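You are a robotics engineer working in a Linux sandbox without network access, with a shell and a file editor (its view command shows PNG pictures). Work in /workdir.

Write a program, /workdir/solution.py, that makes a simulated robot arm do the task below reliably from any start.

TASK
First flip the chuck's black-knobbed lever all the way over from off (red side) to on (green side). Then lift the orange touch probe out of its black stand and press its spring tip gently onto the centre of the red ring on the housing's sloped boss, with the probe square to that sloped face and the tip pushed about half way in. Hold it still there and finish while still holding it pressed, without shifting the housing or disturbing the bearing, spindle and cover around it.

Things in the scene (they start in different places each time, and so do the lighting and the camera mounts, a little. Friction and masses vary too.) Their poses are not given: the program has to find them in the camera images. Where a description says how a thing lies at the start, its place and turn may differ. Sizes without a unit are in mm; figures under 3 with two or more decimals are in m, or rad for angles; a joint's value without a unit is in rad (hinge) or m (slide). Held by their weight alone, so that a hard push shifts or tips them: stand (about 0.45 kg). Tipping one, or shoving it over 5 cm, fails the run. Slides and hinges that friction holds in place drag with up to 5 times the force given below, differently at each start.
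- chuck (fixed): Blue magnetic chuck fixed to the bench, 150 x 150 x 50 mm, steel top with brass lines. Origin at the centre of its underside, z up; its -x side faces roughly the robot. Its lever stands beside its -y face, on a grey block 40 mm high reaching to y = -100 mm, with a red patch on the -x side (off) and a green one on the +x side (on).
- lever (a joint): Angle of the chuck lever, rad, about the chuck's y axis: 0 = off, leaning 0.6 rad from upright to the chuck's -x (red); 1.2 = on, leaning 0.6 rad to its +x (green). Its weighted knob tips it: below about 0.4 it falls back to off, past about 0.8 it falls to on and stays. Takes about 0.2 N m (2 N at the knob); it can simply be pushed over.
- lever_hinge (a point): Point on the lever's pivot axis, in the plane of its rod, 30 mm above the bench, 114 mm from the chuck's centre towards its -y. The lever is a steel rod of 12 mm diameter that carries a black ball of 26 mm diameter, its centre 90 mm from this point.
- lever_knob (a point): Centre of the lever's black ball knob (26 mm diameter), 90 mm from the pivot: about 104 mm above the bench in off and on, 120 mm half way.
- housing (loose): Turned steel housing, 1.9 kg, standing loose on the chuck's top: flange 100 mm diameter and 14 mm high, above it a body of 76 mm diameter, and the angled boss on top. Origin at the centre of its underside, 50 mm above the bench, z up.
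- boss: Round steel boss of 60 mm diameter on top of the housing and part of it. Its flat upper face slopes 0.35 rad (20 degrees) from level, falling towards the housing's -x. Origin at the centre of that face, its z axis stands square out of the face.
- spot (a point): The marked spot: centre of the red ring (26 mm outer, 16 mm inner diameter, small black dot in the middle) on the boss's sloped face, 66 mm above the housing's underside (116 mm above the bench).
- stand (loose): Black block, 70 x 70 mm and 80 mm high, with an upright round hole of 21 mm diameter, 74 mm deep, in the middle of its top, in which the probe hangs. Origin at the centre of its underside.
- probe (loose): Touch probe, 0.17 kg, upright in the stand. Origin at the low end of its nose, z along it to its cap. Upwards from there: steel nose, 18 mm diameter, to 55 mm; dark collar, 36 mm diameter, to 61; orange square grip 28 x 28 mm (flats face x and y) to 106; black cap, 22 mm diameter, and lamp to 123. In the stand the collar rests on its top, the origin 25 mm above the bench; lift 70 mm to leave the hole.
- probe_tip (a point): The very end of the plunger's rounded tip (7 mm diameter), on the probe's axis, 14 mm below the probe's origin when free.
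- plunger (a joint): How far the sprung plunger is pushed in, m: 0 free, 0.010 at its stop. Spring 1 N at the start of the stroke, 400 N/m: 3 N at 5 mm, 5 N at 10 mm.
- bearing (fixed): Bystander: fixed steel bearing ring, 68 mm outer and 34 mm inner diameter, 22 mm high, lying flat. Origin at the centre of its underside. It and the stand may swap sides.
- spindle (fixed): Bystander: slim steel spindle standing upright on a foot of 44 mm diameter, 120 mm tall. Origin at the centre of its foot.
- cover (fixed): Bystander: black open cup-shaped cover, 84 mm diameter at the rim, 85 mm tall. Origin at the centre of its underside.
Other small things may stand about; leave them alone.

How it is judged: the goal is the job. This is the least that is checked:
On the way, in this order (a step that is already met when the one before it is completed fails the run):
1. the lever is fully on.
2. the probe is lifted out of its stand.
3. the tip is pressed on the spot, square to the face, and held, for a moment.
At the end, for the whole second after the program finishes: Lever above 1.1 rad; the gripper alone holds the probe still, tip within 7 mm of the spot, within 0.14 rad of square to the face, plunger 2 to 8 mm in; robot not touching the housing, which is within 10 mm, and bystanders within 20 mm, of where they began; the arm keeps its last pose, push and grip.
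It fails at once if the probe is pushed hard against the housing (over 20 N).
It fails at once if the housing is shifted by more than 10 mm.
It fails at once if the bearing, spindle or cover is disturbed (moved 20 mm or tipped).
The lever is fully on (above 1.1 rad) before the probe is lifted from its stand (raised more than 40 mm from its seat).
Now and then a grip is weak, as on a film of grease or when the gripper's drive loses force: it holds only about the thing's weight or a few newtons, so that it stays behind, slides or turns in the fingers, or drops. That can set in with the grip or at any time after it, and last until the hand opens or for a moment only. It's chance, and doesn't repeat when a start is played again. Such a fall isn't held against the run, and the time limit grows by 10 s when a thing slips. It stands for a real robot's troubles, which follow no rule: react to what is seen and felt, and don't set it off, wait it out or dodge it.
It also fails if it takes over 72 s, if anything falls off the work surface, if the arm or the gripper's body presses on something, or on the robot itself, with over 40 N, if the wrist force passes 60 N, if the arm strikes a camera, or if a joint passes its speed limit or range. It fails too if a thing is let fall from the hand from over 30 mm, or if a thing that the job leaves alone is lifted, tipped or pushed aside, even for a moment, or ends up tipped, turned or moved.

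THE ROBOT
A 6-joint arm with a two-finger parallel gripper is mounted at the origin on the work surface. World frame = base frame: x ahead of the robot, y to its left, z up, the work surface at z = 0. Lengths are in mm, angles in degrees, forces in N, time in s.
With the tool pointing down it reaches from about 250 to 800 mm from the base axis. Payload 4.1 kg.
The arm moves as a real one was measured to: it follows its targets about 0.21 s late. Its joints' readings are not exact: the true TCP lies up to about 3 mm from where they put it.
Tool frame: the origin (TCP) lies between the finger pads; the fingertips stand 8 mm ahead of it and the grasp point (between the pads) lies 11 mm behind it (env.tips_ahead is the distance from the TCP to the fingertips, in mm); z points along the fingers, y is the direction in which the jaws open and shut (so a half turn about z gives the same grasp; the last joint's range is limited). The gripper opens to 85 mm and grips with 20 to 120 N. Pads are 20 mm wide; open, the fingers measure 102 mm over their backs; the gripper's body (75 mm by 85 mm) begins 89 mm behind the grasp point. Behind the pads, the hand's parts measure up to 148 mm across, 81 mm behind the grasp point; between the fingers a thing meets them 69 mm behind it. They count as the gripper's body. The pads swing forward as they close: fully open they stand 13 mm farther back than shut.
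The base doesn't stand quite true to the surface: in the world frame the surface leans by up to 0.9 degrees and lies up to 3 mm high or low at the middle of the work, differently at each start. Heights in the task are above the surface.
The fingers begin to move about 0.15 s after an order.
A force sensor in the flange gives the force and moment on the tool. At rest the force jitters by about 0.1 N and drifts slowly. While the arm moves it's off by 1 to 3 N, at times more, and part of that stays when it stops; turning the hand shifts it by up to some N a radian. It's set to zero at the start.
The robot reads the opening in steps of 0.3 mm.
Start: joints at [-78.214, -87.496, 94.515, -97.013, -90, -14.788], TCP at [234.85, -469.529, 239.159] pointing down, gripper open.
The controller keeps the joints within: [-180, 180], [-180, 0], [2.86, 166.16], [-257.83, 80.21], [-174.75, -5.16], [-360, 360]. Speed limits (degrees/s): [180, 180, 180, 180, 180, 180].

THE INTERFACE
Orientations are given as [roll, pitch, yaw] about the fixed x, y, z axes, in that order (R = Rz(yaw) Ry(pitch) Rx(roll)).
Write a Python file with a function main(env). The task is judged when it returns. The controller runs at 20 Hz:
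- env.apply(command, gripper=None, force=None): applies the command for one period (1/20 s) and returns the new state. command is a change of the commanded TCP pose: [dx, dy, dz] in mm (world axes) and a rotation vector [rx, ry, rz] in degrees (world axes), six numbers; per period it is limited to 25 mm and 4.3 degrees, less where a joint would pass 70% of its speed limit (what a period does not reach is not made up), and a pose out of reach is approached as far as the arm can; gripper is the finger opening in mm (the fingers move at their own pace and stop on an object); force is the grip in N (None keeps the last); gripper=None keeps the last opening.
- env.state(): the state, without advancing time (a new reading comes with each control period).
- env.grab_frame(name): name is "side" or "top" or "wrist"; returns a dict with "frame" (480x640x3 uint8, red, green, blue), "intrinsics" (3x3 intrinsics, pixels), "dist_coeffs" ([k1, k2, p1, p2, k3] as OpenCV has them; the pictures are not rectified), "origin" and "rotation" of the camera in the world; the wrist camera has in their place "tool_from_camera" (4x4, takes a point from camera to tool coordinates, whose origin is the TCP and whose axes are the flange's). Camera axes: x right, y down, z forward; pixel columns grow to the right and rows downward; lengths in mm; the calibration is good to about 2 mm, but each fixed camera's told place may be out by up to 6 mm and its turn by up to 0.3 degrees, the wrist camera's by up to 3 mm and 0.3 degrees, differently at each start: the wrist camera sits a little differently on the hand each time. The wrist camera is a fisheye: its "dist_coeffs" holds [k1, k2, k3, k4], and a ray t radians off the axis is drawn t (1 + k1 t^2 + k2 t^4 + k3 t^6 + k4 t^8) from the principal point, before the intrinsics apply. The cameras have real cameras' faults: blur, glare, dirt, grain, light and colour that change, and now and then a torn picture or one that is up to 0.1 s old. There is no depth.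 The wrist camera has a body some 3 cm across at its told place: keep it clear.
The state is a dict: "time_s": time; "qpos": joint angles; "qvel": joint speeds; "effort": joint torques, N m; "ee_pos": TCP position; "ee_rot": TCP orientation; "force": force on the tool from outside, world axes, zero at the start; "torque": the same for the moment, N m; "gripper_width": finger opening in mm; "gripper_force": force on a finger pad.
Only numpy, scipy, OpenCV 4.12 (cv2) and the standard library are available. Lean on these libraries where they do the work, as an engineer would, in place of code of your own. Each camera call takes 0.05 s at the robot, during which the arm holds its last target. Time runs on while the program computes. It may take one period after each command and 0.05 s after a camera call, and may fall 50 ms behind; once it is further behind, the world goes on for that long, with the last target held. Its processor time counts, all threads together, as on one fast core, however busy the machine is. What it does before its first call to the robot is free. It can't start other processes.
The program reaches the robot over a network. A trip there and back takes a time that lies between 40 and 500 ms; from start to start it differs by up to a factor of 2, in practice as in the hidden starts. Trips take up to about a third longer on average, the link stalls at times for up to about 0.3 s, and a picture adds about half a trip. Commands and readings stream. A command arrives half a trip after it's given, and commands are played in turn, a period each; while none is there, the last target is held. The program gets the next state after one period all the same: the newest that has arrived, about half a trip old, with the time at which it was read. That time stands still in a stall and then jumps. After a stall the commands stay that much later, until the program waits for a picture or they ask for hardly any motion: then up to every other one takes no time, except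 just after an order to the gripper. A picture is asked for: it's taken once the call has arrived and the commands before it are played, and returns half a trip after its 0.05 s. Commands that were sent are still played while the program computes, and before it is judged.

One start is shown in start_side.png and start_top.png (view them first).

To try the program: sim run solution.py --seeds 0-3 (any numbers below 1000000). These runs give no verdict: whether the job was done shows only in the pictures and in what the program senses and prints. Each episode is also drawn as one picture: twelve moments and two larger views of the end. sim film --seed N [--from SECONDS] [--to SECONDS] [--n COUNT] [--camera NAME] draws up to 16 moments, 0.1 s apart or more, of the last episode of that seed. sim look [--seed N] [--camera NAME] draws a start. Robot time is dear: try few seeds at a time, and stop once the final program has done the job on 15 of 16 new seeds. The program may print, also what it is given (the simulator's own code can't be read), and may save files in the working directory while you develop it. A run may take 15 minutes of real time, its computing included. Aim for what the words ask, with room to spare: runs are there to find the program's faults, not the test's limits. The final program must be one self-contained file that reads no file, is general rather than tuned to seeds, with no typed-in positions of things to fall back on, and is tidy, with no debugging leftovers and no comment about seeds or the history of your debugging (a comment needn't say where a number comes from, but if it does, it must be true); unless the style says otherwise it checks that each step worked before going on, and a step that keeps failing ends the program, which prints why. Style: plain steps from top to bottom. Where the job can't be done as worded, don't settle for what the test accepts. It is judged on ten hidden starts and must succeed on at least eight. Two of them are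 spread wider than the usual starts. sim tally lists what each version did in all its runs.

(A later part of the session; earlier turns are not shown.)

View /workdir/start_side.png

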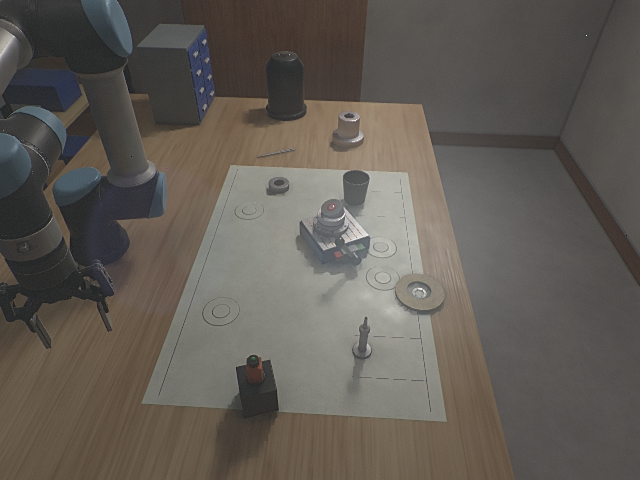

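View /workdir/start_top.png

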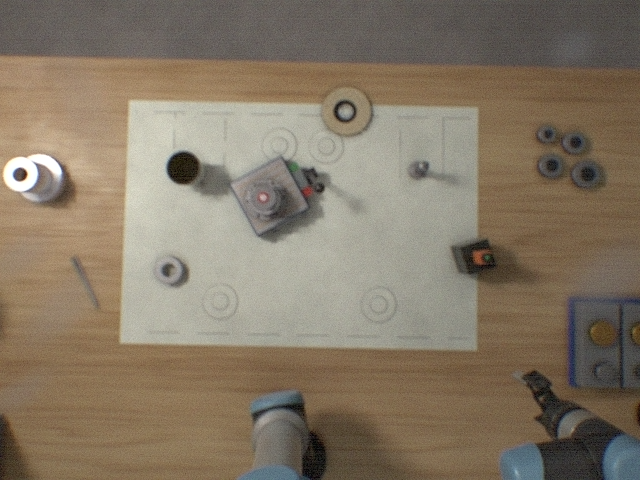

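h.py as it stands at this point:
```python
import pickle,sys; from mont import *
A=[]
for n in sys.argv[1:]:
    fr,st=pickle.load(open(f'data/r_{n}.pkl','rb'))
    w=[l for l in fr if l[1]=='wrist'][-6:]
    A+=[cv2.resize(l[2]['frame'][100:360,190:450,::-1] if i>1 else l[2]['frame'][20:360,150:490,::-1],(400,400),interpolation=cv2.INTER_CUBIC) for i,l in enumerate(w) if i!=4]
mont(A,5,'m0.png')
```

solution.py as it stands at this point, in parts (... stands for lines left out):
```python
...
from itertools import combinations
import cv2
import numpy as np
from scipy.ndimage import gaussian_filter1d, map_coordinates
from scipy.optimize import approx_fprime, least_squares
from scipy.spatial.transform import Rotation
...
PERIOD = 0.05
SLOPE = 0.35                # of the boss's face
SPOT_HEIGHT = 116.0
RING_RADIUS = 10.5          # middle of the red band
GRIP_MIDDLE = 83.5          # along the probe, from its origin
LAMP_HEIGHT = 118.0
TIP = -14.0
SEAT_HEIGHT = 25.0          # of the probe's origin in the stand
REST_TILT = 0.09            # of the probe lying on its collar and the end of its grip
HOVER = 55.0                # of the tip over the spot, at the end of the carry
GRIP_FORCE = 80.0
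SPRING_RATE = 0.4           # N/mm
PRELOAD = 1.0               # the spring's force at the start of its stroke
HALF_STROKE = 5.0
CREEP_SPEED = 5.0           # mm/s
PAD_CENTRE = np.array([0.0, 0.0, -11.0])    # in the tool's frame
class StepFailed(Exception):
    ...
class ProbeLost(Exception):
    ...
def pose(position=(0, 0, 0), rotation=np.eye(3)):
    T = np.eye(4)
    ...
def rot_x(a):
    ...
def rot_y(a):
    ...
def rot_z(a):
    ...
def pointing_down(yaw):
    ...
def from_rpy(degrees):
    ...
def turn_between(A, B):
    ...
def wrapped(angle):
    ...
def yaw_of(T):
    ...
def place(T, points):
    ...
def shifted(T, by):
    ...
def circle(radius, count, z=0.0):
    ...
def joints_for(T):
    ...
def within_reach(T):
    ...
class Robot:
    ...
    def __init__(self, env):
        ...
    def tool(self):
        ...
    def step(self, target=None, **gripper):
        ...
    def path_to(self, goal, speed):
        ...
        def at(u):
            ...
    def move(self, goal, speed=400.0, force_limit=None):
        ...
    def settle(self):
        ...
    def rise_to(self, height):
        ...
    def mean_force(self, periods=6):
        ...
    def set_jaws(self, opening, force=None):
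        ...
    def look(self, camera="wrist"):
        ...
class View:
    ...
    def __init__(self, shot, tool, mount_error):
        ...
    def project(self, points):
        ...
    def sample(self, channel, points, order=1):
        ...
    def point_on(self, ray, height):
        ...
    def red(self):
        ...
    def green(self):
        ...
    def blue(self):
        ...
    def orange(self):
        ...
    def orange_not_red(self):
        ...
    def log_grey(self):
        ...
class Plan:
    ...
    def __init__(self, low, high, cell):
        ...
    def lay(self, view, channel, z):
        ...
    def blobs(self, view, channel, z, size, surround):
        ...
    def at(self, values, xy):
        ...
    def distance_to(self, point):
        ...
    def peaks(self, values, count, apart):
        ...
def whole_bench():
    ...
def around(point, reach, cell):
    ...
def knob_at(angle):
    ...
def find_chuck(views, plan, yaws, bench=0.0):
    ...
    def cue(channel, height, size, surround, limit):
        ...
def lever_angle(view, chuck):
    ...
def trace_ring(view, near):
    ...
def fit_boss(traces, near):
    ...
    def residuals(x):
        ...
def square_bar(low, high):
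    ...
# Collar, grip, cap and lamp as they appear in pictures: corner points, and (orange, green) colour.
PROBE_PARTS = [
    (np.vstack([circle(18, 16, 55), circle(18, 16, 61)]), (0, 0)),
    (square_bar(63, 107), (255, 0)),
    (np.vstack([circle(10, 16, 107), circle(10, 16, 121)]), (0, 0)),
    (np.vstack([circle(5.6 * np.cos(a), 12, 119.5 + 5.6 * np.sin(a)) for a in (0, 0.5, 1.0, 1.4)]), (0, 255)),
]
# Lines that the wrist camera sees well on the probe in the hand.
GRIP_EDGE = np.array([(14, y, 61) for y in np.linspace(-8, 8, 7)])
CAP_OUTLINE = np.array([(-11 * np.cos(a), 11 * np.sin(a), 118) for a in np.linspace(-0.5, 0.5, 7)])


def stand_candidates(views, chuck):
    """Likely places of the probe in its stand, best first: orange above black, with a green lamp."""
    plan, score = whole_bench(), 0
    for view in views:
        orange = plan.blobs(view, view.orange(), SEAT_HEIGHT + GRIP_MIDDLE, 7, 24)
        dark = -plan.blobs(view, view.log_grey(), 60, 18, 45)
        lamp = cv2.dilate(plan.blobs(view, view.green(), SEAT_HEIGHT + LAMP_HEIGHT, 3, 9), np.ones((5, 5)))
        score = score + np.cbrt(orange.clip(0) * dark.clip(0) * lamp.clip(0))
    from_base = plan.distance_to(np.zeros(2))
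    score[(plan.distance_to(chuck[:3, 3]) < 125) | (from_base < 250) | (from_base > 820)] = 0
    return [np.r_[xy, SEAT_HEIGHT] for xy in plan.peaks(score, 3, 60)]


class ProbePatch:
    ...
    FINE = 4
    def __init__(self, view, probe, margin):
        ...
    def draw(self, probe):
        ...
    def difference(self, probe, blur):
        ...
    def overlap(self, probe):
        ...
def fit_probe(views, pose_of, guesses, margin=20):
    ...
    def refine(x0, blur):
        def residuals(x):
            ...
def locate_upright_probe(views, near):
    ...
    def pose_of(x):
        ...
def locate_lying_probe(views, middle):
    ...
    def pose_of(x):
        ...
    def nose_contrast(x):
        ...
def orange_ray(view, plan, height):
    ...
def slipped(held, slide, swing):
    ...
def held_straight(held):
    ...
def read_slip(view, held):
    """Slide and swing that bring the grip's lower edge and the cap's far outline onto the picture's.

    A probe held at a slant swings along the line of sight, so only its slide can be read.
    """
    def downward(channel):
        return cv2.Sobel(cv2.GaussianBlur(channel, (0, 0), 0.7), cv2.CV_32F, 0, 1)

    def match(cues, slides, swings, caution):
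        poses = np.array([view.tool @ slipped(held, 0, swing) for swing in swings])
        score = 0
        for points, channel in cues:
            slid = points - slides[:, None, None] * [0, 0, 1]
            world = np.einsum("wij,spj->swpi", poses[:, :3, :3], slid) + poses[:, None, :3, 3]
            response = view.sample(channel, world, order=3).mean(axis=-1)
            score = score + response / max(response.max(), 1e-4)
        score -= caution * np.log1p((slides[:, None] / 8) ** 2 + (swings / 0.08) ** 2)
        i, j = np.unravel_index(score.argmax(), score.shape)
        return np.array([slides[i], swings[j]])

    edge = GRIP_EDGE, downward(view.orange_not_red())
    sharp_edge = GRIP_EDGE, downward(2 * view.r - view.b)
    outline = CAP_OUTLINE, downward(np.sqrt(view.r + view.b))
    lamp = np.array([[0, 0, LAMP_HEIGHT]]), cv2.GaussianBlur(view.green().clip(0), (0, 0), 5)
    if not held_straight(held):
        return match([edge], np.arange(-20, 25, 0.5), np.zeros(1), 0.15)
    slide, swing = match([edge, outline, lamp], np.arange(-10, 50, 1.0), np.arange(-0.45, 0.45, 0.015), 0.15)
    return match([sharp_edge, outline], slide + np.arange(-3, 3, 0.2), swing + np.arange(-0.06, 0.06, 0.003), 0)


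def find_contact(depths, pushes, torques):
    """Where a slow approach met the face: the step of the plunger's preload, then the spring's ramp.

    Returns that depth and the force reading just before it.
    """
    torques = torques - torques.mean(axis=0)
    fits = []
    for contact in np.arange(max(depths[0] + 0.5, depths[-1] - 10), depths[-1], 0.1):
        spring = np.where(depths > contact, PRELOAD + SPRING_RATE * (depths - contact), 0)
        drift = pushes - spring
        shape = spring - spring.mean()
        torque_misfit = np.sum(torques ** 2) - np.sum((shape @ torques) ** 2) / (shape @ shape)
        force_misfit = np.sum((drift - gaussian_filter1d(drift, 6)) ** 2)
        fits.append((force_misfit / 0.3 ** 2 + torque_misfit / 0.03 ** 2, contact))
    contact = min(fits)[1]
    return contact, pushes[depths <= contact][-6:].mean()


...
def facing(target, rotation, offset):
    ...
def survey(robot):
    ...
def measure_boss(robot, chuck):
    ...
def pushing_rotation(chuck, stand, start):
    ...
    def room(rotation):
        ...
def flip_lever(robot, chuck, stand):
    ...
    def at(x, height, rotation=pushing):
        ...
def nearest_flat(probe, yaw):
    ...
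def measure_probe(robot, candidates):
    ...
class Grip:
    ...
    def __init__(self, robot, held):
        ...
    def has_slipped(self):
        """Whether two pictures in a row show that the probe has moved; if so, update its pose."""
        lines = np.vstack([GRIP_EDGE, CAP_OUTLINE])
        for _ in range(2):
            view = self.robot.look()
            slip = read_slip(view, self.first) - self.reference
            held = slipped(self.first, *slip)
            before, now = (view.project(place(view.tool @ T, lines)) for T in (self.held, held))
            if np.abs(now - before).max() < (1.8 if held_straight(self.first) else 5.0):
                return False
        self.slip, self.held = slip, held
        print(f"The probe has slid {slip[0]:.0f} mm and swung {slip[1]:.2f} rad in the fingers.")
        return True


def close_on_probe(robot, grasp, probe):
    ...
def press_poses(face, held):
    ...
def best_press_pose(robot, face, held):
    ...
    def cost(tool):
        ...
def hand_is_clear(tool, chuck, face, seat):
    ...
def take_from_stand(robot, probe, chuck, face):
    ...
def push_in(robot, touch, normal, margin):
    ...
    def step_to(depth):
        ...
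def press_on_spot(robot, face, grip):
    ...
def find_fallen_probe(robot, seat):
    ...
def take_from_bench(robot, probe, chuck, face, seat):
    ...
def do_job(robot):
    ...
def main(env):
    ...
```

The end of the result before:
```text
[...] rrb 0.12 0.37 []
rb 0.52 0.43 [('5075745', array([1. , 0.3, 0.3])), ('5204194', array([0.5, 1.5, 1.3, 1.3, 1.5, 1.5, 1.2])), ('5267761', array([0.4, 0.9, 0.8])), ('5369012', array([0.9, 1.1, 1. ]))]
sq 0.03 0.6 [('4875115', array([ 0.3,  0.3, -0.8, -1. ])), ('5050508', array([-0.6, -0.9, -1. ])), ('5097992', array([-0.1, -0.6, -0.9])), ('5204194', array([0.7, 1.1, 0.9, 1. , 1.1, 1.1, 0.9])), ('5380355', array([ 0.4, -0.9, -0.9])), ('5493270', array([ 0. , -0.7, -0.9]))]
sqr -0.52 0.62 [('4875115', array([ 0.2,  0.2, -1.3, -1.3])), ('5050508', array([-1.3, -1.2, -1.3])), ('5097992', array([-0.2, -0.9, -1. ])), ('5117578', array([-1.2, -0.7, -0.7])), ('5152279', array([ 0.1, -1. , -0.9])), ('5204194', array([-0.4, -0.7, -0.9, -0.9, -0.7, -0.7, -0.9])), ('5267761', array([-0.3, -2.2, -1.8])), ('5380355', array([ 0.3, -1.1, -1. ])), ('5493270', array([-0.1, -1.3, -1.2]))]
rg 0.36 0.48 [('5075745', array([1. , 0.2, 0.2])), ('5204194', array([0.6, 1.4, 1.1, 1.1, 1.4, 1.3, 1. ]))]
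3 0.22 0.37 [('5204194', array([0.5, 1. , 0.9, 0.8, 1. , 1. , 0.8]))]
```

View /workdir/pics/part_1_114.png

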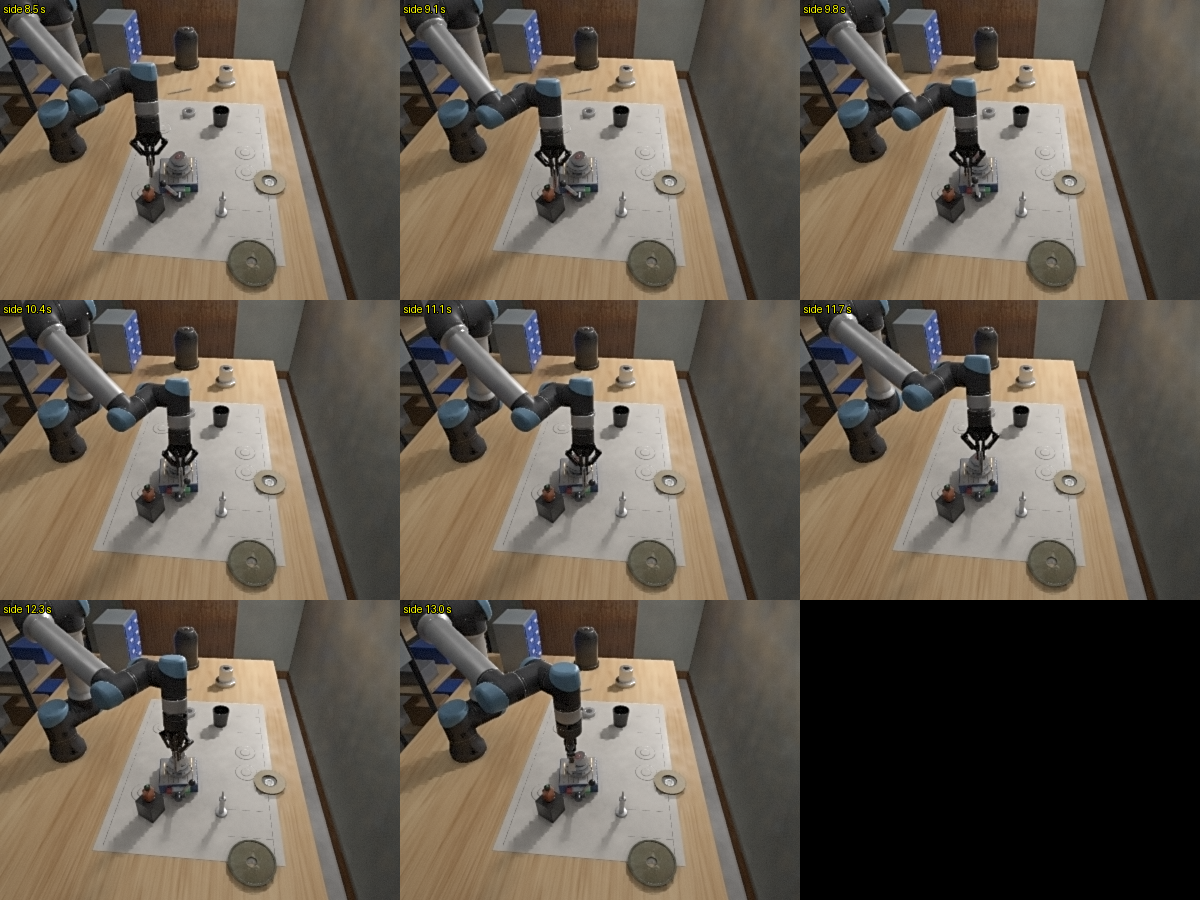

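```bash
cd /workdir; python3 - <<'E'
s=open('head.py').read()
a=s.index("GRIP_EDGE = "); b=s.index("def stand_candidates")
s=s[:a]+'''# Each is a pair of point rows: on its bright side and on its dark side.
GRIP_EDGE = np.array([[(x, y, z) for y in np.linspace(-8, 8, 7)] for x, z in ((13, 62), (15, 60))])
CAP_OUTLINE = np.array([[(-r * np.cos(a), r * np.sin(a), 118) for a in np.linspace(-1, 1, 13)] for r in (12, 10)])


'''+s[b:]
s=s.replace("on the probe in the hand.\n# Each is a pair of point rows: on its bright side and on its dark side.","on the held probe: points on their bright and dark sides.")
a=s.index("    def downward(channel)"); b=s.index("def find_contact")
s=s[:a]+'''    def match(cues, slides, swings, caution):
        poses = np.array([view.tool @ slipped(held, 0, swing) for swing in swings])
        score = -caution * np.log1p((slides[:, None] / 8) ** 2 + (swings / 0.08) ** 2)
        for points, channel in cues:
            slid = points[:, None] - slides[:, None, None] * [0, 0, 1]
            world = np.einsum("wij,kspj->kswpi", poses[:, :3, :3], slid) + poses[:, None, :3, 3]
            sides = view.sample(channel, world, order=3).mean(axis=-1)
            contrast = sides[0] - sides[1:].sum(axis=0)
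            score += contrast / max(contrast.max(), 1e-4)
        i, j = np.unravel_index(score.argmax(), score.shape)
        return np.array([slides[i], swings[j]])

    edge = GRIP_EDGE, view.orange_not_red()
    sharp_edge = GRIP_EDGE, 2 * view.r - view.b
    outline = CAP_OUTLINE, np.sqrt(view.r + view.b)
    lamp = np.array([[[0, 0, LAMP_HEIGHT]]]), cv2.GaussianBlur(view.green().clip(0), (0, 0), 5)
    if not held_straight(held):
        return match([edge], np.arange(-20, 25, 0.5), np.zeros(1), 0.15)
    slide, swing = match([edge, outline, lamp], np.arange(-10, 50, 1.0), np.arange(-0.45, 0.45, 0.015), 0.15)
    return match([sharp_edge, outline], slide + np.arange(-3, 3, 0.2), swing + np.arange(-0.06, 0.06, 0.003), 0)


'''+s[b:]
open('head.py','w').write(s)
s=open('steps.py').read()
s=s.replace("        lines = np.vstack([GRIP_EDGE, CAP_OUTLINE])\n","")
s=s.replace('''            before, now = (view.project(place(view.tool @ T, lines)) for T in (self.held, held))
            if np.abs(now - before).max() < (1.8 if held_straight(self.first) else 5.0):
''','''            edge, cap = (np.abs(view.project(place(view.tool @ held, line))
                                - view.project(place(view.tool @ self.held, line))).max()
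                         for line in (GRIP_EDGE, CAP_OUTLINE))
            # In pixels. A small movement counts only if both lines show it.
            if max(edge, cap) < 5 and not (held_straight(self.first) and edge > 1 and cap > 2):
''')
open('steps.py','w').write(s)
E
cat head.py steps.py > solution.py
cat > t9.py <<'E'
import pickle,glob,time; from solution import *
np.set_printoptions(precision=2,suppress=True,linewidth=190)
def V(l,m=np.zeros(3)): return View(l[2],pose(l[3]['ee_pos'],from_rpy(l[3]['ee_rot'])),m)
H0=pose([0,0,-10.5],pointing_down(0))@pose([0,0,-GRIP_MIDDLE])
for f in sorted(glob.glob('data/r_*')):
    fr,st=pickle.load(open(f,'rb')); G=[V(l) for l in fr if l[1]=='wrist' and (24.5<l[3]['gripper_width']<26 or 20<l[3]['gripper_width']<21.5 or 27<l[3]['gripper_width']<27.5)]
    H=slipped(H0,3,.45) if '5250337' in f else H0
    if len(G)<2: continue
    t=time.time(); x=np.array([read_slip(v,H) for v in G]); d=x[1:]-x[0]; v=G[0]
    px=np.array([[np.abs(v.project(place(v.tool@H,L))-v.project(place(v.tool@slipped(H,*k),L))).max() for L in (GRIP_EDGE,CAP_OUTLINE)] for k in d])
    print(f[7:14],px.max(0),d.T.ravel(),round((time.time()-t)/len(G),2))
for n in (5035101,5219115):
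    fr,st=pickle.load(open(f'data/r_{n}.pkl','rb')); G=[V(l) for l in fr if l[1]=='wrist'][-3:]
    for lean in (45,):
        l=np.radians(lean); H=np.linalg.inv(facing(np.array([19*np.cos(l)+10*np.sin(l)-11,0,GRIP_MIDDLE+5]),(rot_y(np.pi/2-l)@pointing_down(0)).T,PAD_CENTRE)); print([read_slip(v,H) for v in G])
E
OMP_NUM_THREADS=1 python3 t9.py; awk 'length>120{print FILENAME": "FNR}' solution.py; wc -l solution.py; cat head.py
```

```text
4875115 [ 9.29 19.15] [25.2  25.2   0.6   1.2  -0.6  -0.6   0.01  0.01  0.    0.01  0.   -0.01] 0.05
4990329 [0.22 0.14] [ 0.2   0.2  -0.    0.01  0.   -0.  ] 0.05
5035101 [0.22 0.23] [0.4 0. ] 0.05
5050508 [0.6  0.93] [-0.4  -1.2  -1.2  -0.   -0.   -0.01] 0.05
5066773 [0.3  0.27] [0.2  0.   0.   0.01 0.01 0.  ] 0.05
5075745 [0.37 0.24] [0.4  0.   0.2  0.01 0.   0.01] 0.05
5086510 [11.02 25.26] [ 0.4  34.8  34.6  33.6   0.01 -0.01 -0.01 -0.  ] 0.05
5097992 [0.4  1.16] [-0.2  -0.8  -1.2   0.    0.01  0.  ] 0.05
5117578 [0.22 1.82] [-0.4  -0.6  -1.   -0.    0.02  0.02] 0.05
5152279 [0.65 0.4 ] [ 0.6  -1.   -0.8   0.01 -0.01 -0.01] 0.05
5204194 [0.81 1.17] [0.6  0.8  0.6  0.6  0.6  0.6  0.2  0.01 0.02 0.02 0.02 0.02 0.02 0.03] 0.05
5219115 [0.6  0.21] [0.6  0.02] 0.05
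5226741 [0.37 0.69] [0.4  0.8  0.8  0.01 0.   0.  ] 0.05
5250337 [0.89 1.31] [0.5 1.  0.5 0.  0.  0. ] 0.0
5267761 [0.52 0.35] [ 0.6  -0.4  -0.2   0.01  0.    0.  ] 0.05
5369012 [1.53 0.7 ] [2.   0.4  1.6  1.2  1.2  0.03 0.01 0.03 0.03 0.04] 0.05
5380355 [0.83 0.51] [ 1.   -0.6  -0.4   0.02 -0.02 -0.02] 0.05
5448797 [0.45 0.2 ] [0.4  0.01] 0.05
5493270 [0.59 0.51] [ 0.2  -0.4  -0.4   0.   -0.02 -0.02] 0.05
5500935 [0.3  0.12] [0.4  0.01] 0.05
[array([-1.5,  0. ]), array([-2.5,  0. ]), array([-3.,  0.])]
[array([-4.,  0.]), array([-4.,  0.]), array([-4.5,  0. ])]
955 solution.py
"""Switch the chuck on, then press the touch probe onto the marked spot of the housing's boss.

Lengths are in mm, angles in rad, forces in N. A pose is a 4x4 matrix.
"""
from itertools import combinations

import cv2
import numpy as np
from scipy.ndimage import gaussian_filter1d, map_coordinates
from scipy.optimize import approx_fprime, least_squares
from scipy.spatial.transform import Rotation

cv2.setNumThreads(1)

PERIOD = 0.05
SLOPE = 0.35                # of the boss's face
SPOT_HEIGHT = 116.0
RING_RADIUS = 10.5          # middle of the red band
GRIP_MIDDLE = 83.5          # along the probe, from its origin
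LAMP_HEIGHT = 118.0
TIP = -14.0
SEAT_HEIGHT = 25.0          # of the probe's origin in the stand
REST_TILT = 0.09            # of the probe lying on its collar and the end of its grip
HOVER = 55.0                # of the tip over the spot, at the end of the carry
GRIP_FORCE = 80.0
SPRING_RATE = 0.4           # N/mm
PRELOAD = 1.0               # the spring's force at the start of its stroke
HALF_STROKE = 5.0
CREEP_SPEED = 5.0           # mm/s
PAD_CENTRE = np.array([0.0, 0.0, -11.0])    # in the tool's frame


class StepFailed(Exception):
    """A step of the job did not work."""


class ProbeLost(Exception):
    """The probe is no longer in the hand."""


# ---------------------------------------------------------------- geometry

def pose(position=(0, 0, 0), rotation=np.eye(3)):
    T = np.eye(4)
    T[:3, :3], T[:3, 3] = rotation, position
    return T


def rot_x(a):
    c, s = np.cos(a), np.sin(a)
    return np.array([[1, 0, 0], [0, c, -s], [0, s, c]])


def rot_y(a):
    c, s = np.cos(a), np.sin(a)
    return np.array([[c, 0, s], [0, 1, 0], [-s, 0, c]])


def rot_z(a):
    c, s = np.cos(a), np.sin(a)
    return np.array([[c, -s, 0], [s, c, 0], [0, 0, 1]])


def pointing_down(yaw):
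    return rot_z(yaw) @ np.diag([1.0, -1.0, -1.0])


def from_rpy(degrees):
    return Rotation.from_euler("xyz", degrees, degrees=True).as_matrix()


def turn_between(A, B):
    return Rotation.from_matrix(B[:3, :3] @ A[:3, :3].T).as_rotvec()


def wrapped(angle):
    return (angle + np.pi) % (2 * np.pi) - np.pi


def yaw_of(T):
    return np.arctan2(T[1, 0], T[0, 0])


def place(T, points):
    return np.asarray(points) @ T[:3, :3].T + T[:3, 3]


def shifted(T, by):
    return pose(T[:3, 3] + by, T[:3, :3])


def circle(radius, count, z=0.0):
    a = np.linspace(0, 2 * np.pi, count, endpoint=False)
    return np.c_[radius * np.cos(a), radius * np.sin(a), np.full(count, z)]


def joints_for(T):
    """Joint angles of the arm (UR5e dimensions, elbow up) at a tool pose; NaN if out of reach."""
    x, z = T[:3, 0], T[:3, 2]
    wrist = T[:3, 3] - 300.0 * z
    with np.errstate(invalid="ignore"):
        q1 = np.arctan2(wrist[1], wrist[0]) - np.arcsin(133.3 / np.hypot(*wrist[:2]))
        out, across = rot_z(q1).T[:2]
        axis5 = np.cross(z, across)
        axis5 /= np.linalg.norm(axis5)
        r, h = (wrist - 99.7 * axis5) @ out, wrist[2] - 99.7 * axis5[2] - 162.5
        q3 = np.arccos((r * r + h * h - 425.0 ** 2 - 392.2 ** 2) / (2 * 425.0 * 392.2))
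    q2 = -np.arctan2(h, r) - np.arctan2(392.2 * np.sin(q3), 425.0 + 392.2 * np.cos(q3))
    q4 = -np.pi / 2 - np.arctan2(axis5[2], axis5 @ out) - q2 - q3
    q5 = -np.arccos(z @ across)
    q6 = np.arctan2(np.cross(axis5, x) @ z, axis5 @ x)
    return np.array([q1, q2, q3, q4, q5, q6])


def within_reach(T):
    """Whether the arm can take the tool pose without being stretched out or folded onto itself."""
    q = joints_for(T)
    wrist = T[:3, 3] - 300.0 * T[:3, 2]
    return 0.35 < q[2] < 2.45 and -4.3 < q[3] < 1.2 and -2.85 < q[4] < -0.3 and np.hypot(*wrist[:2]) > 240


# ---------------------------------------------------------------- the robot

class Robot:
    """Keeps the commanded tool pose and the newest state, and moves in straight lines."""

    def __init__(self, env):
        self.env = env
        self.state = env.state()
        self.target = self.tool()
        self.mount_error = np.zeros(3)      # of the wrist camera, in tool axes
        self.carrying = False

    def tool(self):
        return pose(self.state["ee_pos"], from_rpy(self.state["ee_rot"]))

    def step(self, target=None, **gripper):
        """One control period. While the probe is carried, notices when it is gone."""
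        target = self.target if target is None else target
        command = np.r_[target[:3, 3] - self.target[:3, 3], np.degrees(turn_between(self.target, target))]
        self.state = self.env.apply(command, **gripper)
        self.target = target
        if self.carrying and self.state["gripper_width"] < 12:
            self.carrying = False
            raise ProbeLost("the fingers have shut on nothing")

    def path_to(self, goal, speed):
        """Poses, one per period, along a straight line, slowed where a joint would run fast."""
        start = self.target
        if np.isnan(joints_for(goal)).any():
            raise StepFailed("a pose is out of the arm's reach")
        # The last joint spins the short way round, unless that would wind it up.
        wound = np.radians(self.state["qpos"][5])
        wound += wrapped(joints_for(start)[5] - wound)
        spin = wrapped(joints_for(goal)[5] - wound)
        if abs(spin) > 0.5 and abs(wound + spin) > 4.0:
            spin -= 2 * np.pi * np.sign(wound + spin)
        shift, turn = goal[:3, 3] - start[:3, 3], turn_between(start, goal @ pose(rotation=rot_z(-spin)))

        def at(u):
            return pose(start[:3, 3] + u * shift,
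                        Rotation.from_rotvec(u * turn).as_matrix() @ start[:3, :3] @ rot_z(u * spin))

        knots = np.linspace(0, 1, 13)
        joints = np.array([joints_for(at(u)) for u in knots])
        if not (joints[:, 2] < 2.6).all():
            raise StepFailed("a path leaves the arm's reach")
        joint_time = np.abs(wrapped(np.diff(joints, axis=0))).max(axis=1) / 1.8
        tool_turn = max(np.linalg.norm(turn_between(at(u), at(u + 0.01))) * 100 for u in (0, 0.5, 0.99))
        tool_time = max(np.linalg.norm(shift) / speed, tool_turn / 1.4, PERIOD) / 12
        times = np.r_[0, np.cumsum(np.maximum(joint_time, tool_time))]
        progress = np.interp(np.arange(0, times[-1] + PERIOD, PERIOD), times, knots)
        ramp = 10 if self.carrying else 5
        return [at(u) for u in np.cumsum(np.convolve(np.diff(progress), np.ones(ramp) / ramp))]

    def move(self, goal, speed=400.0, force_limit=None):
        """Go to a pose. With a force limit, back off and return False if the force changes by more."""
        force = np.array(self.state["force"])
        for target in self.path_to(goal, speed):
            self.step(target)
            if force_limit and np.linalg.norm(self.state["force"] - force) > force_limit:
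                self.move(self.tool())
                return False
        return True

    def settle(self):
        """Hold the target until the arm has caught up with it."""
        for _ in range(60):
            self.step()
            error = np.linalg.norm(self.state["ee_pos"] - self.target[:3, 3])
            if error < 1.5 and np.abs(self.state["qvel"]).max() < 0.6:
                return
        if error > 6:
            raise StepFailed("the arm does not arrive where it is sent")

    def rise_to(self, height):
        if self.target[2, 3] < height:
            self.move(shifted(self.target, [0, 0, height - self.target[2, 3]]), 250)

    def mean_force(self, periods=6):
        forces = []
        for _ in range(periods):
            self.step()
            forces.append(self.state["force"])
        return np.mean(forces, axis=0)

    def set_jaws(self, opening, force=None):
        """Order an opening and wait until the fingers have stopped; returns their opening."""
        self.step(gripper=opening, force=force)
        readings = []
        for _ in range(50):
            self.step()
            readings.append((self.state["time_s"], self.state["gripper_width"]))
            duration, movement = np.ptp(readings[-4:], axis=0)
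            if readings[-1][0] - readings[0][0] > 0.6 and duration > 0.1 and movement < 0.4:
                break
        return self.state["gripper_width"]

    def look(self, camera="wrist"):
        """Take a picture; for the wrist camera, once the arm is still."""
        if camera == "wrist":
            self.settle()
        shot = self.env.grab_frame(camera)
        self.state = self.env.state()
        return View(shot, self.tool(), self.mount_error)


# ---------------------------------------------------------------- pictures

class View:
    """A white-balanced picture with its camera's model and pose."""

    def __init__(self, shot, tool, mount_error):
        self.tool = tool
        self.K, self.k = np.array(shot["intrinsics"], float), np.array(shot["dist_coeffs"], float)
        self.fisheye = "tool_from_camera" in shot
        if self.fisheye:
            self.camera = tool @ shifted(np.array(shot["tool_from_camera"]), mount_error)
        else:
            self.camera = pose(shot["origin"], from_rpy(shot["rotation"]))
        image = cv2.GaussianBlur(shot["frame"].astype(np.float32), (0, 0), 0.7)
        pixels = image[60:330:6, 120:520:6].reshape(-1, 3) + 1
        bright = pixels[pixels.sum(axis=1) >= np.median(pixels.sum(axis=1))]
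        tint = bright[:, 0] / bright[:, 2]
        white = np.median(bright[tint <= np.percentile(tint, 40)], axis=0)
        self.r, self.g, self.b = cv2.split(image / white)

    def project(self, points):
        x, y, z = np.moveaxis((points - self.camera[:3, 3]) @ self.camera[:3, :3], -1, 0)
        k = self.k
        if self.fisheye:
            radius = np.hypot(x, y) + 1e-9
            t = np.arctan2(radius, z)
            gain = t * np.polyval([k[3], k[2], k[1], k[0], 1], t * t) / radius
            u, v = x * gain, y * gain
        else:
            x, y = x / z, y / z
            r2 = x * x + y * y
            gain = np.polyval([k[4], k[1], k[0], 1], r2)
            u = x * gain + 2 * k[2] * x * y + k[3] * (r2 + 2 * x * x)
            v = y * gain + 2 * k[3] * x * y + k[2] * (r2 + 2 * y * y)
        return np.stack([self.K[0, 0] * u + self.K[0, 2], self.K[1, 1] * v + self.K[1, 2]], axis=-1)

    def sample(self, channel, points, order=1):
        uv = self.project(points)
        return map_coordinates(channel, [uv[..., 1], uv[..., 0]], order=order, mode="nearest", prefilter=False)

    def point_on(self, ray, height):
        return self.camera[:3, 3] + ray * (height - self.camera[2, 3]) / ray[2]

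    def red(self):
        return (self.r - self.g - np.abs(self.g - self.b)).clip(-0.02)

    def green(self):
        return (self.g - np.maximum(self.r, self.b)).clip(-0.03)

    def blue(self):
        return self.b - (self.r + self.g) / 2

    def orange(self):
        return self.r - self.g - 0.6 * np.abs(self.g - self.b)

    def orange_not_red(self):
        return np.minimum(self.r - self.g, 2.5 * (self.g - self.b))

    def log_grey(self):
        return np.log((self.r + self.g + self.b) / 3 + 0.1)


class Plan:
    """A level grid onto which pictures are laid, to be searched in world coordinates."""

    def __init__(self, low, high, cell):
        self.low, self.cell = np.array(low[:2], float), cell
        self.xy = np.dstack(np.meshgrid(np.arange(low[0], high[0], cell), np.arange(low[1], high[1], cell),
                                        indexing="ij"))

    def lay(self, view, channel, z):
        uv = view.project(np.dstack([self.xy, np.full(self.xy.shape[:2], z)])).astype(np.float32)
        return cv2.remap(channel, uv, None, cv2.INTER_LINEAR, borderMode=cv2.BORDER_REPLICATE)

    def blobs(self, view, channel, z, size, surround):
        """How far the channel stands out from its surroundings at height z."""
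        flat = self.lay(view, channel, z)
        return (cv2.GaussianBlur(flat, (0, 0), size / self.cell)
                - cv2.GaussianBlur(flat, (0, 0), surround / self.cell))

    def at(self, values, xy):
        return map_coordinates(values, np.moveaxis((xy - self.low) / self.cell, -1, 0), order=1)

    def distance_to(self, point):
        return np.linalg.norm(self.xy - point[:2], axis=-1)

    def peaks(self, values, count, apart):
        values, found = values.copy(), []
        for _ in range(count):
            found.append(self.xy[np.unravel_index(values.argmax(), values.shape)])
            values[self.distance_to(found[-1]) < apart] = -np.inf
        return found


def whole_bench():
    return Plan((150, -640), (880, 640), 4.0)


def around(point, reach, cell):
    return Plan(point[:2] - reach, point[:2] + reach, cell)


# ---------------------------------------------------------------- chuck and lever

def knob_at(angle):
    """Centre of the lever's knob in the chuck's frame."""
    return np.array([90 * np.sin(angle - 0.6), -114.0, 30 + 90 * np.cos(angle - 0.6)])


def find_chuck(views, plan, yaws, bench=0.0):
    """Pose and score of the best match to the green and red patches, red ring, blue rim and black knob."""
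    def cue(channel, height, size, surround, limit):
        maps = [plan.blobs(view, channel(view), bench + height, size, surround) for view in views]
        return np.clip(maps, -limit, limit).mean(axis=0)

    green = cue(View.green, 40, 6, 18, 0.1)
    red = cue(View.red, 40, 6, 18, 0.1)
    ring = cv2.dilate(cue(View.red, SPOT_HEIGHT, 8, 20, 0.05), np.ones((int(50 / plan.cell),) * 2))
    blue = cue(View.blue, 43, 2, 10, 1)
    dark = -cue(View.log_grey, knob_at(0)[2], 7, 20, 0.4)
    # Either patch may be smeared over, so the strongest places of both are tried.
    greens, reds = (plan.xy.reshape(-1, 2)[np.argsort(patch.ravel())[-300:]] for patch in (green, red))
    along, edge = np.linspace(-65, 65, 5), np.full(5, 74.0)
    rim = np.vstack([np.c_[along, edge], np.c_[along, -edge], np.c_[edge, along], np.c_[-edge, along]])
    best_score, best = -np.inf, None
    for yaw in yaws:
        R = rot_z(yaw)[:2, :2]
        to_green, to_red = R @ [34, -87], R @ [-34, -87]
        centres = np.vstack([greens - to_green, reds - to_red])
        g, r = plan.at(green, centres + to_green), plan.at(red, centres + to_red)
        score = (g + r + np.minimum(g, r) + plan.at(ring, centres)
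                 + 2 * plan.at(blue, centres[:, None] + rim @ R.T).mean(axis=1)
                 + 0.08 * plan.at(dark, centres + R @ knob_at(0)[:2]))
        if score.max() > best_score:
            best_score, best = score.max(), pose([*centres[score.argmax()], bench], rot_z(yaw))
    return best, best_score


def lever_angle(view, chuck):
    """The angle at which the knob's outline has the most contrast, and that contrast."""
    grey, angles, contrast = view.log_grey(), np.arange(-0.1, 1.35, 0.01), []
    for angle in angles:
        centre = place(chuck, knob_at(angle))
        inside = view.sample(grey, centre + circle(9.5, 24))
        outside = view.sample(grey, centre + circle(16.5, 24))
        contrast.append(np.mean(outside - inside))
    return angles[np.argmax(contrast)], max(contrast)


# ---------------------------------------------------------------- the boss

def trace_ring(view, near):
    """Rays from the camera through the middle of the red band, with the band's contrast."""
    red, spokes = view.r - (view.g + view.b) / 2, circle(1, 36)
    grid = around(near, 36, 1.5).xy.reshape(-1, 2)
    centres = np.c_[grid, np.full(len(grid), near[2])]
    hub, band, rim = (view.sample(red, centres[:, None] + r * spokes[::3]) for r in (2, 10, 18))
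    centre = centres[np.sqrt(np.clip(band - np.maximum(hub, rim), 0, None)).mean(axis=1).argmax()]
    radii = np.arange(2, 19, 0.5)
    for _ in range(2):
        profile = view.sample(red, centre + radii[:, None, None] * spokes)
        floor = np.maximum(profile[:6].min(axis=0), profile[-8:].min(axis=0))
        height = profile.max(axis=0) - floor
        weight = np.clip(profile - floor - 0.4 * height, 0, None) + 1e-9
        points = centre + (radii @ weight / weight.sum(axis=0))[:, None] * spokes
        centre = points.mean(axis=0)
    clear = height > max(0.04, 0.3 * np.median(height))
    rays = points[clear] - view.camera[:3, 3]
    return rays / np.linalg.norm(rays, axis=1, keepdims=True), np.median(height)


def fit_boss(traces, near):
    """Fit the sloped ring to its traces in several views.

    The wrist camera's mount error is fitted with it, as are a small shift and a change of the
    ring's size in each view. Returns the face's pose, the mount error and the misfit in mm.
    """
    count = len(traces)

    def residuals(x):
        spot, normal, mount = x[:3], (rot_z(x[3]) @ rot_y(-SLOPE))[:, 2], x[4:7]
        per_view = x[7:].reshape(count, 3)
        terms = [mount / 1.5, (per_view / [0.4, 0.4, 0.5]).ravel()]
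        for (view, rays, contrast), extra in zip(traces, per_view):
            eye = view.camera[:3, 3] + view.tool[:3, :3] @ mount + view.camera[:3, :2] @ extra[:2]
            hits = eye + rays * ((spot - eye) @ normal / (rays @ normal))[:, None]
            off_band = np.linalg.norm(hits - spot, axis=1) - RING_RADIUS - extra[2]
            terms.append(off_band * np.abs(rays @ normal) * min(1, contrast / 0.3) / 0.3)
        return np.concatenate(terms)

    middle = np.mean([view.point_on(rays.mean(axis=0), near[2])[:2] for view, rays, _ in traces], axis=0)
    fits = [least_squares(residuals, np.r_[middle, near[2], yaw, np.zeros(3 + 3 * count)],
                          loss="soft_l1", max_nfev=25) for yaw in (-2.1, 0.0, 2.1)]
    fit = min(fits, key=lambda f: f.cost)
    face = pose(fit.x[:3], rot_z(fit.x[3]) @ rot_y(-SLOPE))
    return face, fit.x[4:7], 0.3 * np.sqrt(np.mean(fit.fun ** 2))


# ---------------------------------------------------------------- the probe

def square_bar(low, high):
    corners = [(a * x, b * y) for a in (-1, 1) for b in (-1, 1) for x, y in ((14.5, 13), (13, 14.5))]
    return np.array([(x, y, z) for x, y in corners for z in (low, high)])


# Collar, grip, cap and lamp as they appear in pictures: corner points, and (orange, green) colour.
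PROBE_PARTS = [
    (np.vstack([circle(18, 16, 55), circle(18, 16, 61)]), (0, 0)),
    (square_bar(63, 107), (255, 0)),
    (np.vstack([circle(10, 16, 107), circle(10, 16, 121)]), (0, 0)),
    (np.vstack([circle(5.6 * np.cos(a), 12, 119.5 + 5.6 * np.sin(a)) for a in (0, 0.5, 1.0, 1.4)]), (0, 255)),
]
# Lines that the wrist camera sees well on the held probe: points on their bright and dark sides.
GRIP_EDGE = np.array([[(x, y, z) for y in np.linspace(-8, 8, 7)] for x, z in ((13, 62), (15, 60))])
CAP_OUTLINE = np.array([[(-r * np.cos(a), r * np.sin(a), 118) for a in np.linspace(-1, 1, 13)] for r in (12, 10)])


def stand_candidates(views, chuck):
    """Likely places of the probe in its stand, best first: orange above black, with a green lamp."""
    plan, score = whole_bench(), 0
    for view in views:
        orange = plan.blobs(view, view.orange(), SEAT_HEIGHT + GRIP_MIDDLE, 7, 24)
        dark = -plan.blobs(view, view.log_grey(), 60, 18, 45)
        lamp = cv2.dilate(plan.blobs(view, view.green(), SEAT_HEIGHT + LAMP_HEIGHT, 3, 9), np.ones((5, 5)))
        score = score + np.cbrt(orange.clip(0) * dark.clip(0) * lamp.clip(0))
    from_base = plan.distance_to(np.zeros(2))
    score[(plan.distance_to(chuck[:3, 3]) < 125) | (from_base < 250) | (from_base > 820)] = 0
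    return [np.r_[xy, SEAT_HEIGHT] for xy in plan.peaks(score, 3, 60)]


class ProbePatch:
    """The orange and green of a wrist picture round the probe, to compare with drawings of it."""
    FINE = 4

    def __init__(self, view, probe, margin):
        self.view = view
        uv = view.project(place(probe, np.vstack([points for points, _ in PROBE_PARTS])))
        self.corner = np.clip(uv.min(axis=0) - margin, 0, [620, 460]).astype(int)
        far = np.clip(uv.max(axis=0) + margin, self.corner + 16, [640, 480]).astype(int)
        box = np.s_[self.corner[1]:far[1], self.corner[0]:far[0]]
        orange, green = view.orange()[box], view.green()[box]
        purity = orange / (view.r[box] + 0.2)      # low for the wood of the bench
        pure = np.clip((purity / max(np.percentile(purity, 98), 0.15) - 0.35) / 0.25, 0, 1)
        level = np.median(orange[pure == 1]) if (pure == 1).sum() > 30 else 1.0
        self.seen = np.dstack([pure * np.clip((orange / level - 0.2) / 0.6, 0, 1),
                               np.clip((green / max(green.max(), 0.05) - 0.1) / 0.5, 0, 1)])

    def draw(self, probe):
        height, width = self.seen.shape[:2]
        canvas = np.zeros((height * self.FINE, width * self.FINE, 2), np.uint8)
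        eye = place(np.linalg.inv(probe), self.view.camera[:3, 3])
        for points, colour in sorted(PROBE_PARTS, key=lambda part: -abs(part[0][:, 2].mean() - eye[2])):
            uv = (self.view.project(place(probe, points)) - self.corner + 0.5) * self.FINE - 0.5
            cv2.fillConvexPoly(canvas, cv2.convexHull(np.rint(uv * 16).astype(np.int32)), colour, shift=4)
        return cv2.resize(canvas, (width, height), interpolation=cv2.INTER_AREA).astype(np.float32) / 255

    def difference(self, probe, blur):
        stride = max(1, int(blur))
        return cv2.GaussianBlur(self.draw(probe) - self.seen, (0, 0), blur)[::stride, ::stride].ravel()

    def overlap(self, probe):
        drawn = self.draw(probe)
        return np.minimum(drawn, self.seen).sum() / (np.maximum(drawn, self.seen).sum() + 1e-6)


def fit_probe(views, pose_of, guesses, margin=20):
    """Adjust the parameters of pose_of (about 1 mm of movement each) until the drawings match.

    Returns the parameters and the worst overlap (0 to 1) of drawing and picture.
    """
    patches = [ProbePatch(view, pose_of(guesses[0]), margin) for view in views]

    def refine(x0, blur):
        def residuals(x):
            return np.concatenate([patch.difference(pose_of(x), blur) for patch in patches]).astype(float)
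        return least_squares(residuals, x0, lambda x: approx_fprime(x, residuals, 0.15 * blur + 0.1),
                             max_nfev=8, ftol=3e-3)

    rough = min((refine(np.array(x, float), 4) for x in guesses), key=lambda fit: fit.cost)
    x = refine(rough.x, 2).x
    return x, min(patch.overlap(pose_of(x)) for patch in patches)


def locate_upright_probe(views, near):
    """Pose of the probe standing near a point, and how well it matches."""
    plan, view = around(near, 45, 1.5), views[0]
    lamp = plan.peaks(plan.blobs(view, view.green(), near[2] + LAMP_HEIGHT, 4, 12), 1, 0)[0]

    def pose_of(x):
        return pose(x[:3], rot_z(x[3] / 20))

    x, overlap = fit_probe(views, pose_of, [[*lamp, near[2], 20 * yaw] for yaw in (-0.4, 0.4)])
    return pose_of(x), overlap


def locate_lying_probe(views, middle):
    """Pose of the probe lying with its grip near a point (x axis up), and how well it matches."""
    def pose_of(x):
        return (pose(x[:3], rot_z(x[3] / 40) @ rot_y(-np.pi / 2 - x[4] / 40) @ rot_z(x[5] / 20))
                @ pose([0, 0, -GRIP_MIDDLE]))

    def nose_contrast(x):
        along = np.c_[np.zeros((10, 2)), np.linspace(0, 45, 10)]
        total = 0
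        for view in views:
            grey = view.log_grey()
            lines = np.array([view.sample(grey, place(pose_of(x), along + [0, y, 0])) for y in range(-14, 15, 2)])
            total += np.median(lines, axis=1).std()
        return total

    x, _ = fit_probe(views, pose_of, [[*middle, 40 * heading, 0, 0] for heading in np.arange(4) * np.pi / 4], 35)
    # The grip looks the same both ways round: the nose tells which end is which.
    x = max(([*x[:3], x[3] + 40 * turn, 40 * REST_TILT, 0] for turn in (0, np.pi)), key=nose_contrast)
    x, overlap = fit_probe(views, pose_of, [x])
    if abs(x[4] / 40 - REST_TILT) < 0.14:
        x[4] = 40 * REST_TILT
    return pose_of([*x[:5], 0]), overlap


def orange_ray(view, plan, height):
    """The ray to the most orange thing on the plan, and how orange it is."""
    purity = (view.orange() / (view.r + 0.2)).clip(0, 0.3)
    orange = plan.blobs(view, view.orange_not_red().clip(0) * purity, height, 10, 35)
    ray = np.r_[plan.peaks(orange, 1, 0)[0], height] - view.camera[:3, 3]
    return ray / np.linalg.norm(ray), orange.max()


def slipped(held, slide, swing):
    """The probe's pose in the tool after sliding along its axis and swinging between the pads."""
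    return pose(PAD_CENTRE, rot_y(swing)) @ pose(-PAD_CENTRE) @ held @ pose([0, 0, -slide])


def held_straight(held):
    return held[2, 2] < -0.99


def read_slip(view, held):
    """Slide and swing that bring the grip's lower edge and the cap's far outline onto the picture's.

    A probe held at a slant swings along the line of sight, so only its slide can be read.
    """
    def match(cues, slides, swings, caution):
        poses = np.array([view.tool @ slipped(held, 0, swing) for swing in swings])
        score = -caution * np.log1p((slides[:, None] / 8) ** 2 + (swings / 0.08) ** 2)
        for points, channel in cues:
            slid = points[:, None] - slides[:, None, None] * [0, 0, 1]
            world = np.einsum("wij,kspj->kswpi", poses[:, :3, :3], slid) + poses[:, None, :3, 3]
            sides = view.sample(channel, world, order=3).mean(axis=-1)
            contrast = sides[0] - sides[1:].sum(axis=0)
            score += contrast / max(contrast.max(), 1e-4)
        i, j = np.unravel_index(score.argmax(), score.shape)
        return np.array([slides[i], swings[j]])

    edge = GRIP_EDGE, view.orange_not_red()
    sharp_edge = GRIP_EDGE, 2 * view.r - view.b
    outline = CAP_OUTLINE, np.sqrt(view.r + view.b)
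    lamp = np.array([[[0, 0, LAMP_HEIGHT]]]), cv2.GaussianBlur(view.green().clip(0), (0, 0), 5)
    if not held_straight(held):
        return match([edge], np.arange(-20, 25, 0.5), np.zeros(1), 0.15)
    slide, swing = match([edge, outline, lamp], np.arange(-10, 50, 1.0), np.arange(-0.45, 0.45, 0.015), 0.15)
    return match([sharp_edge, outline], slide + np.arange(-3, 3, 0.2), swing + np.arange(-0.06, 0.06, 0.003), 0)


def find_contact(depths, pushes, torques):
    """Where a slow approach met the face: the step of the plunger's preload, then the spring's ramp.

    Returns that depth and the force reading just before it.
    """
    torques = torques - torques.mean(axis=0)
    fits = []
    for contact in np.arange(max(depths[0] + 0.5, depths[-1] - 10), depths[-1], 0.1):
        spring = np.where(depths > contact, PRELOAD + SPRING_RATE * (depths - contact), 0)
        drift = pushes - spring
        shape = spring - spring.mean()
        torque_misfit = np.sum(torques ** 2) - np.sum((shape @ torques) ** 2) / (shape @ shape)
        force_misfit = np.sum((drift - gaussian_filter1d(drift, 6)) ** 2)
        fits.append((force_misfit / 0.3 ** 2 + torque_misfit / 0.03 ** 2, contact))
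    contact = min(fits)[1]
    return contact, pushes[depths <= contact][-6:].mean()
```

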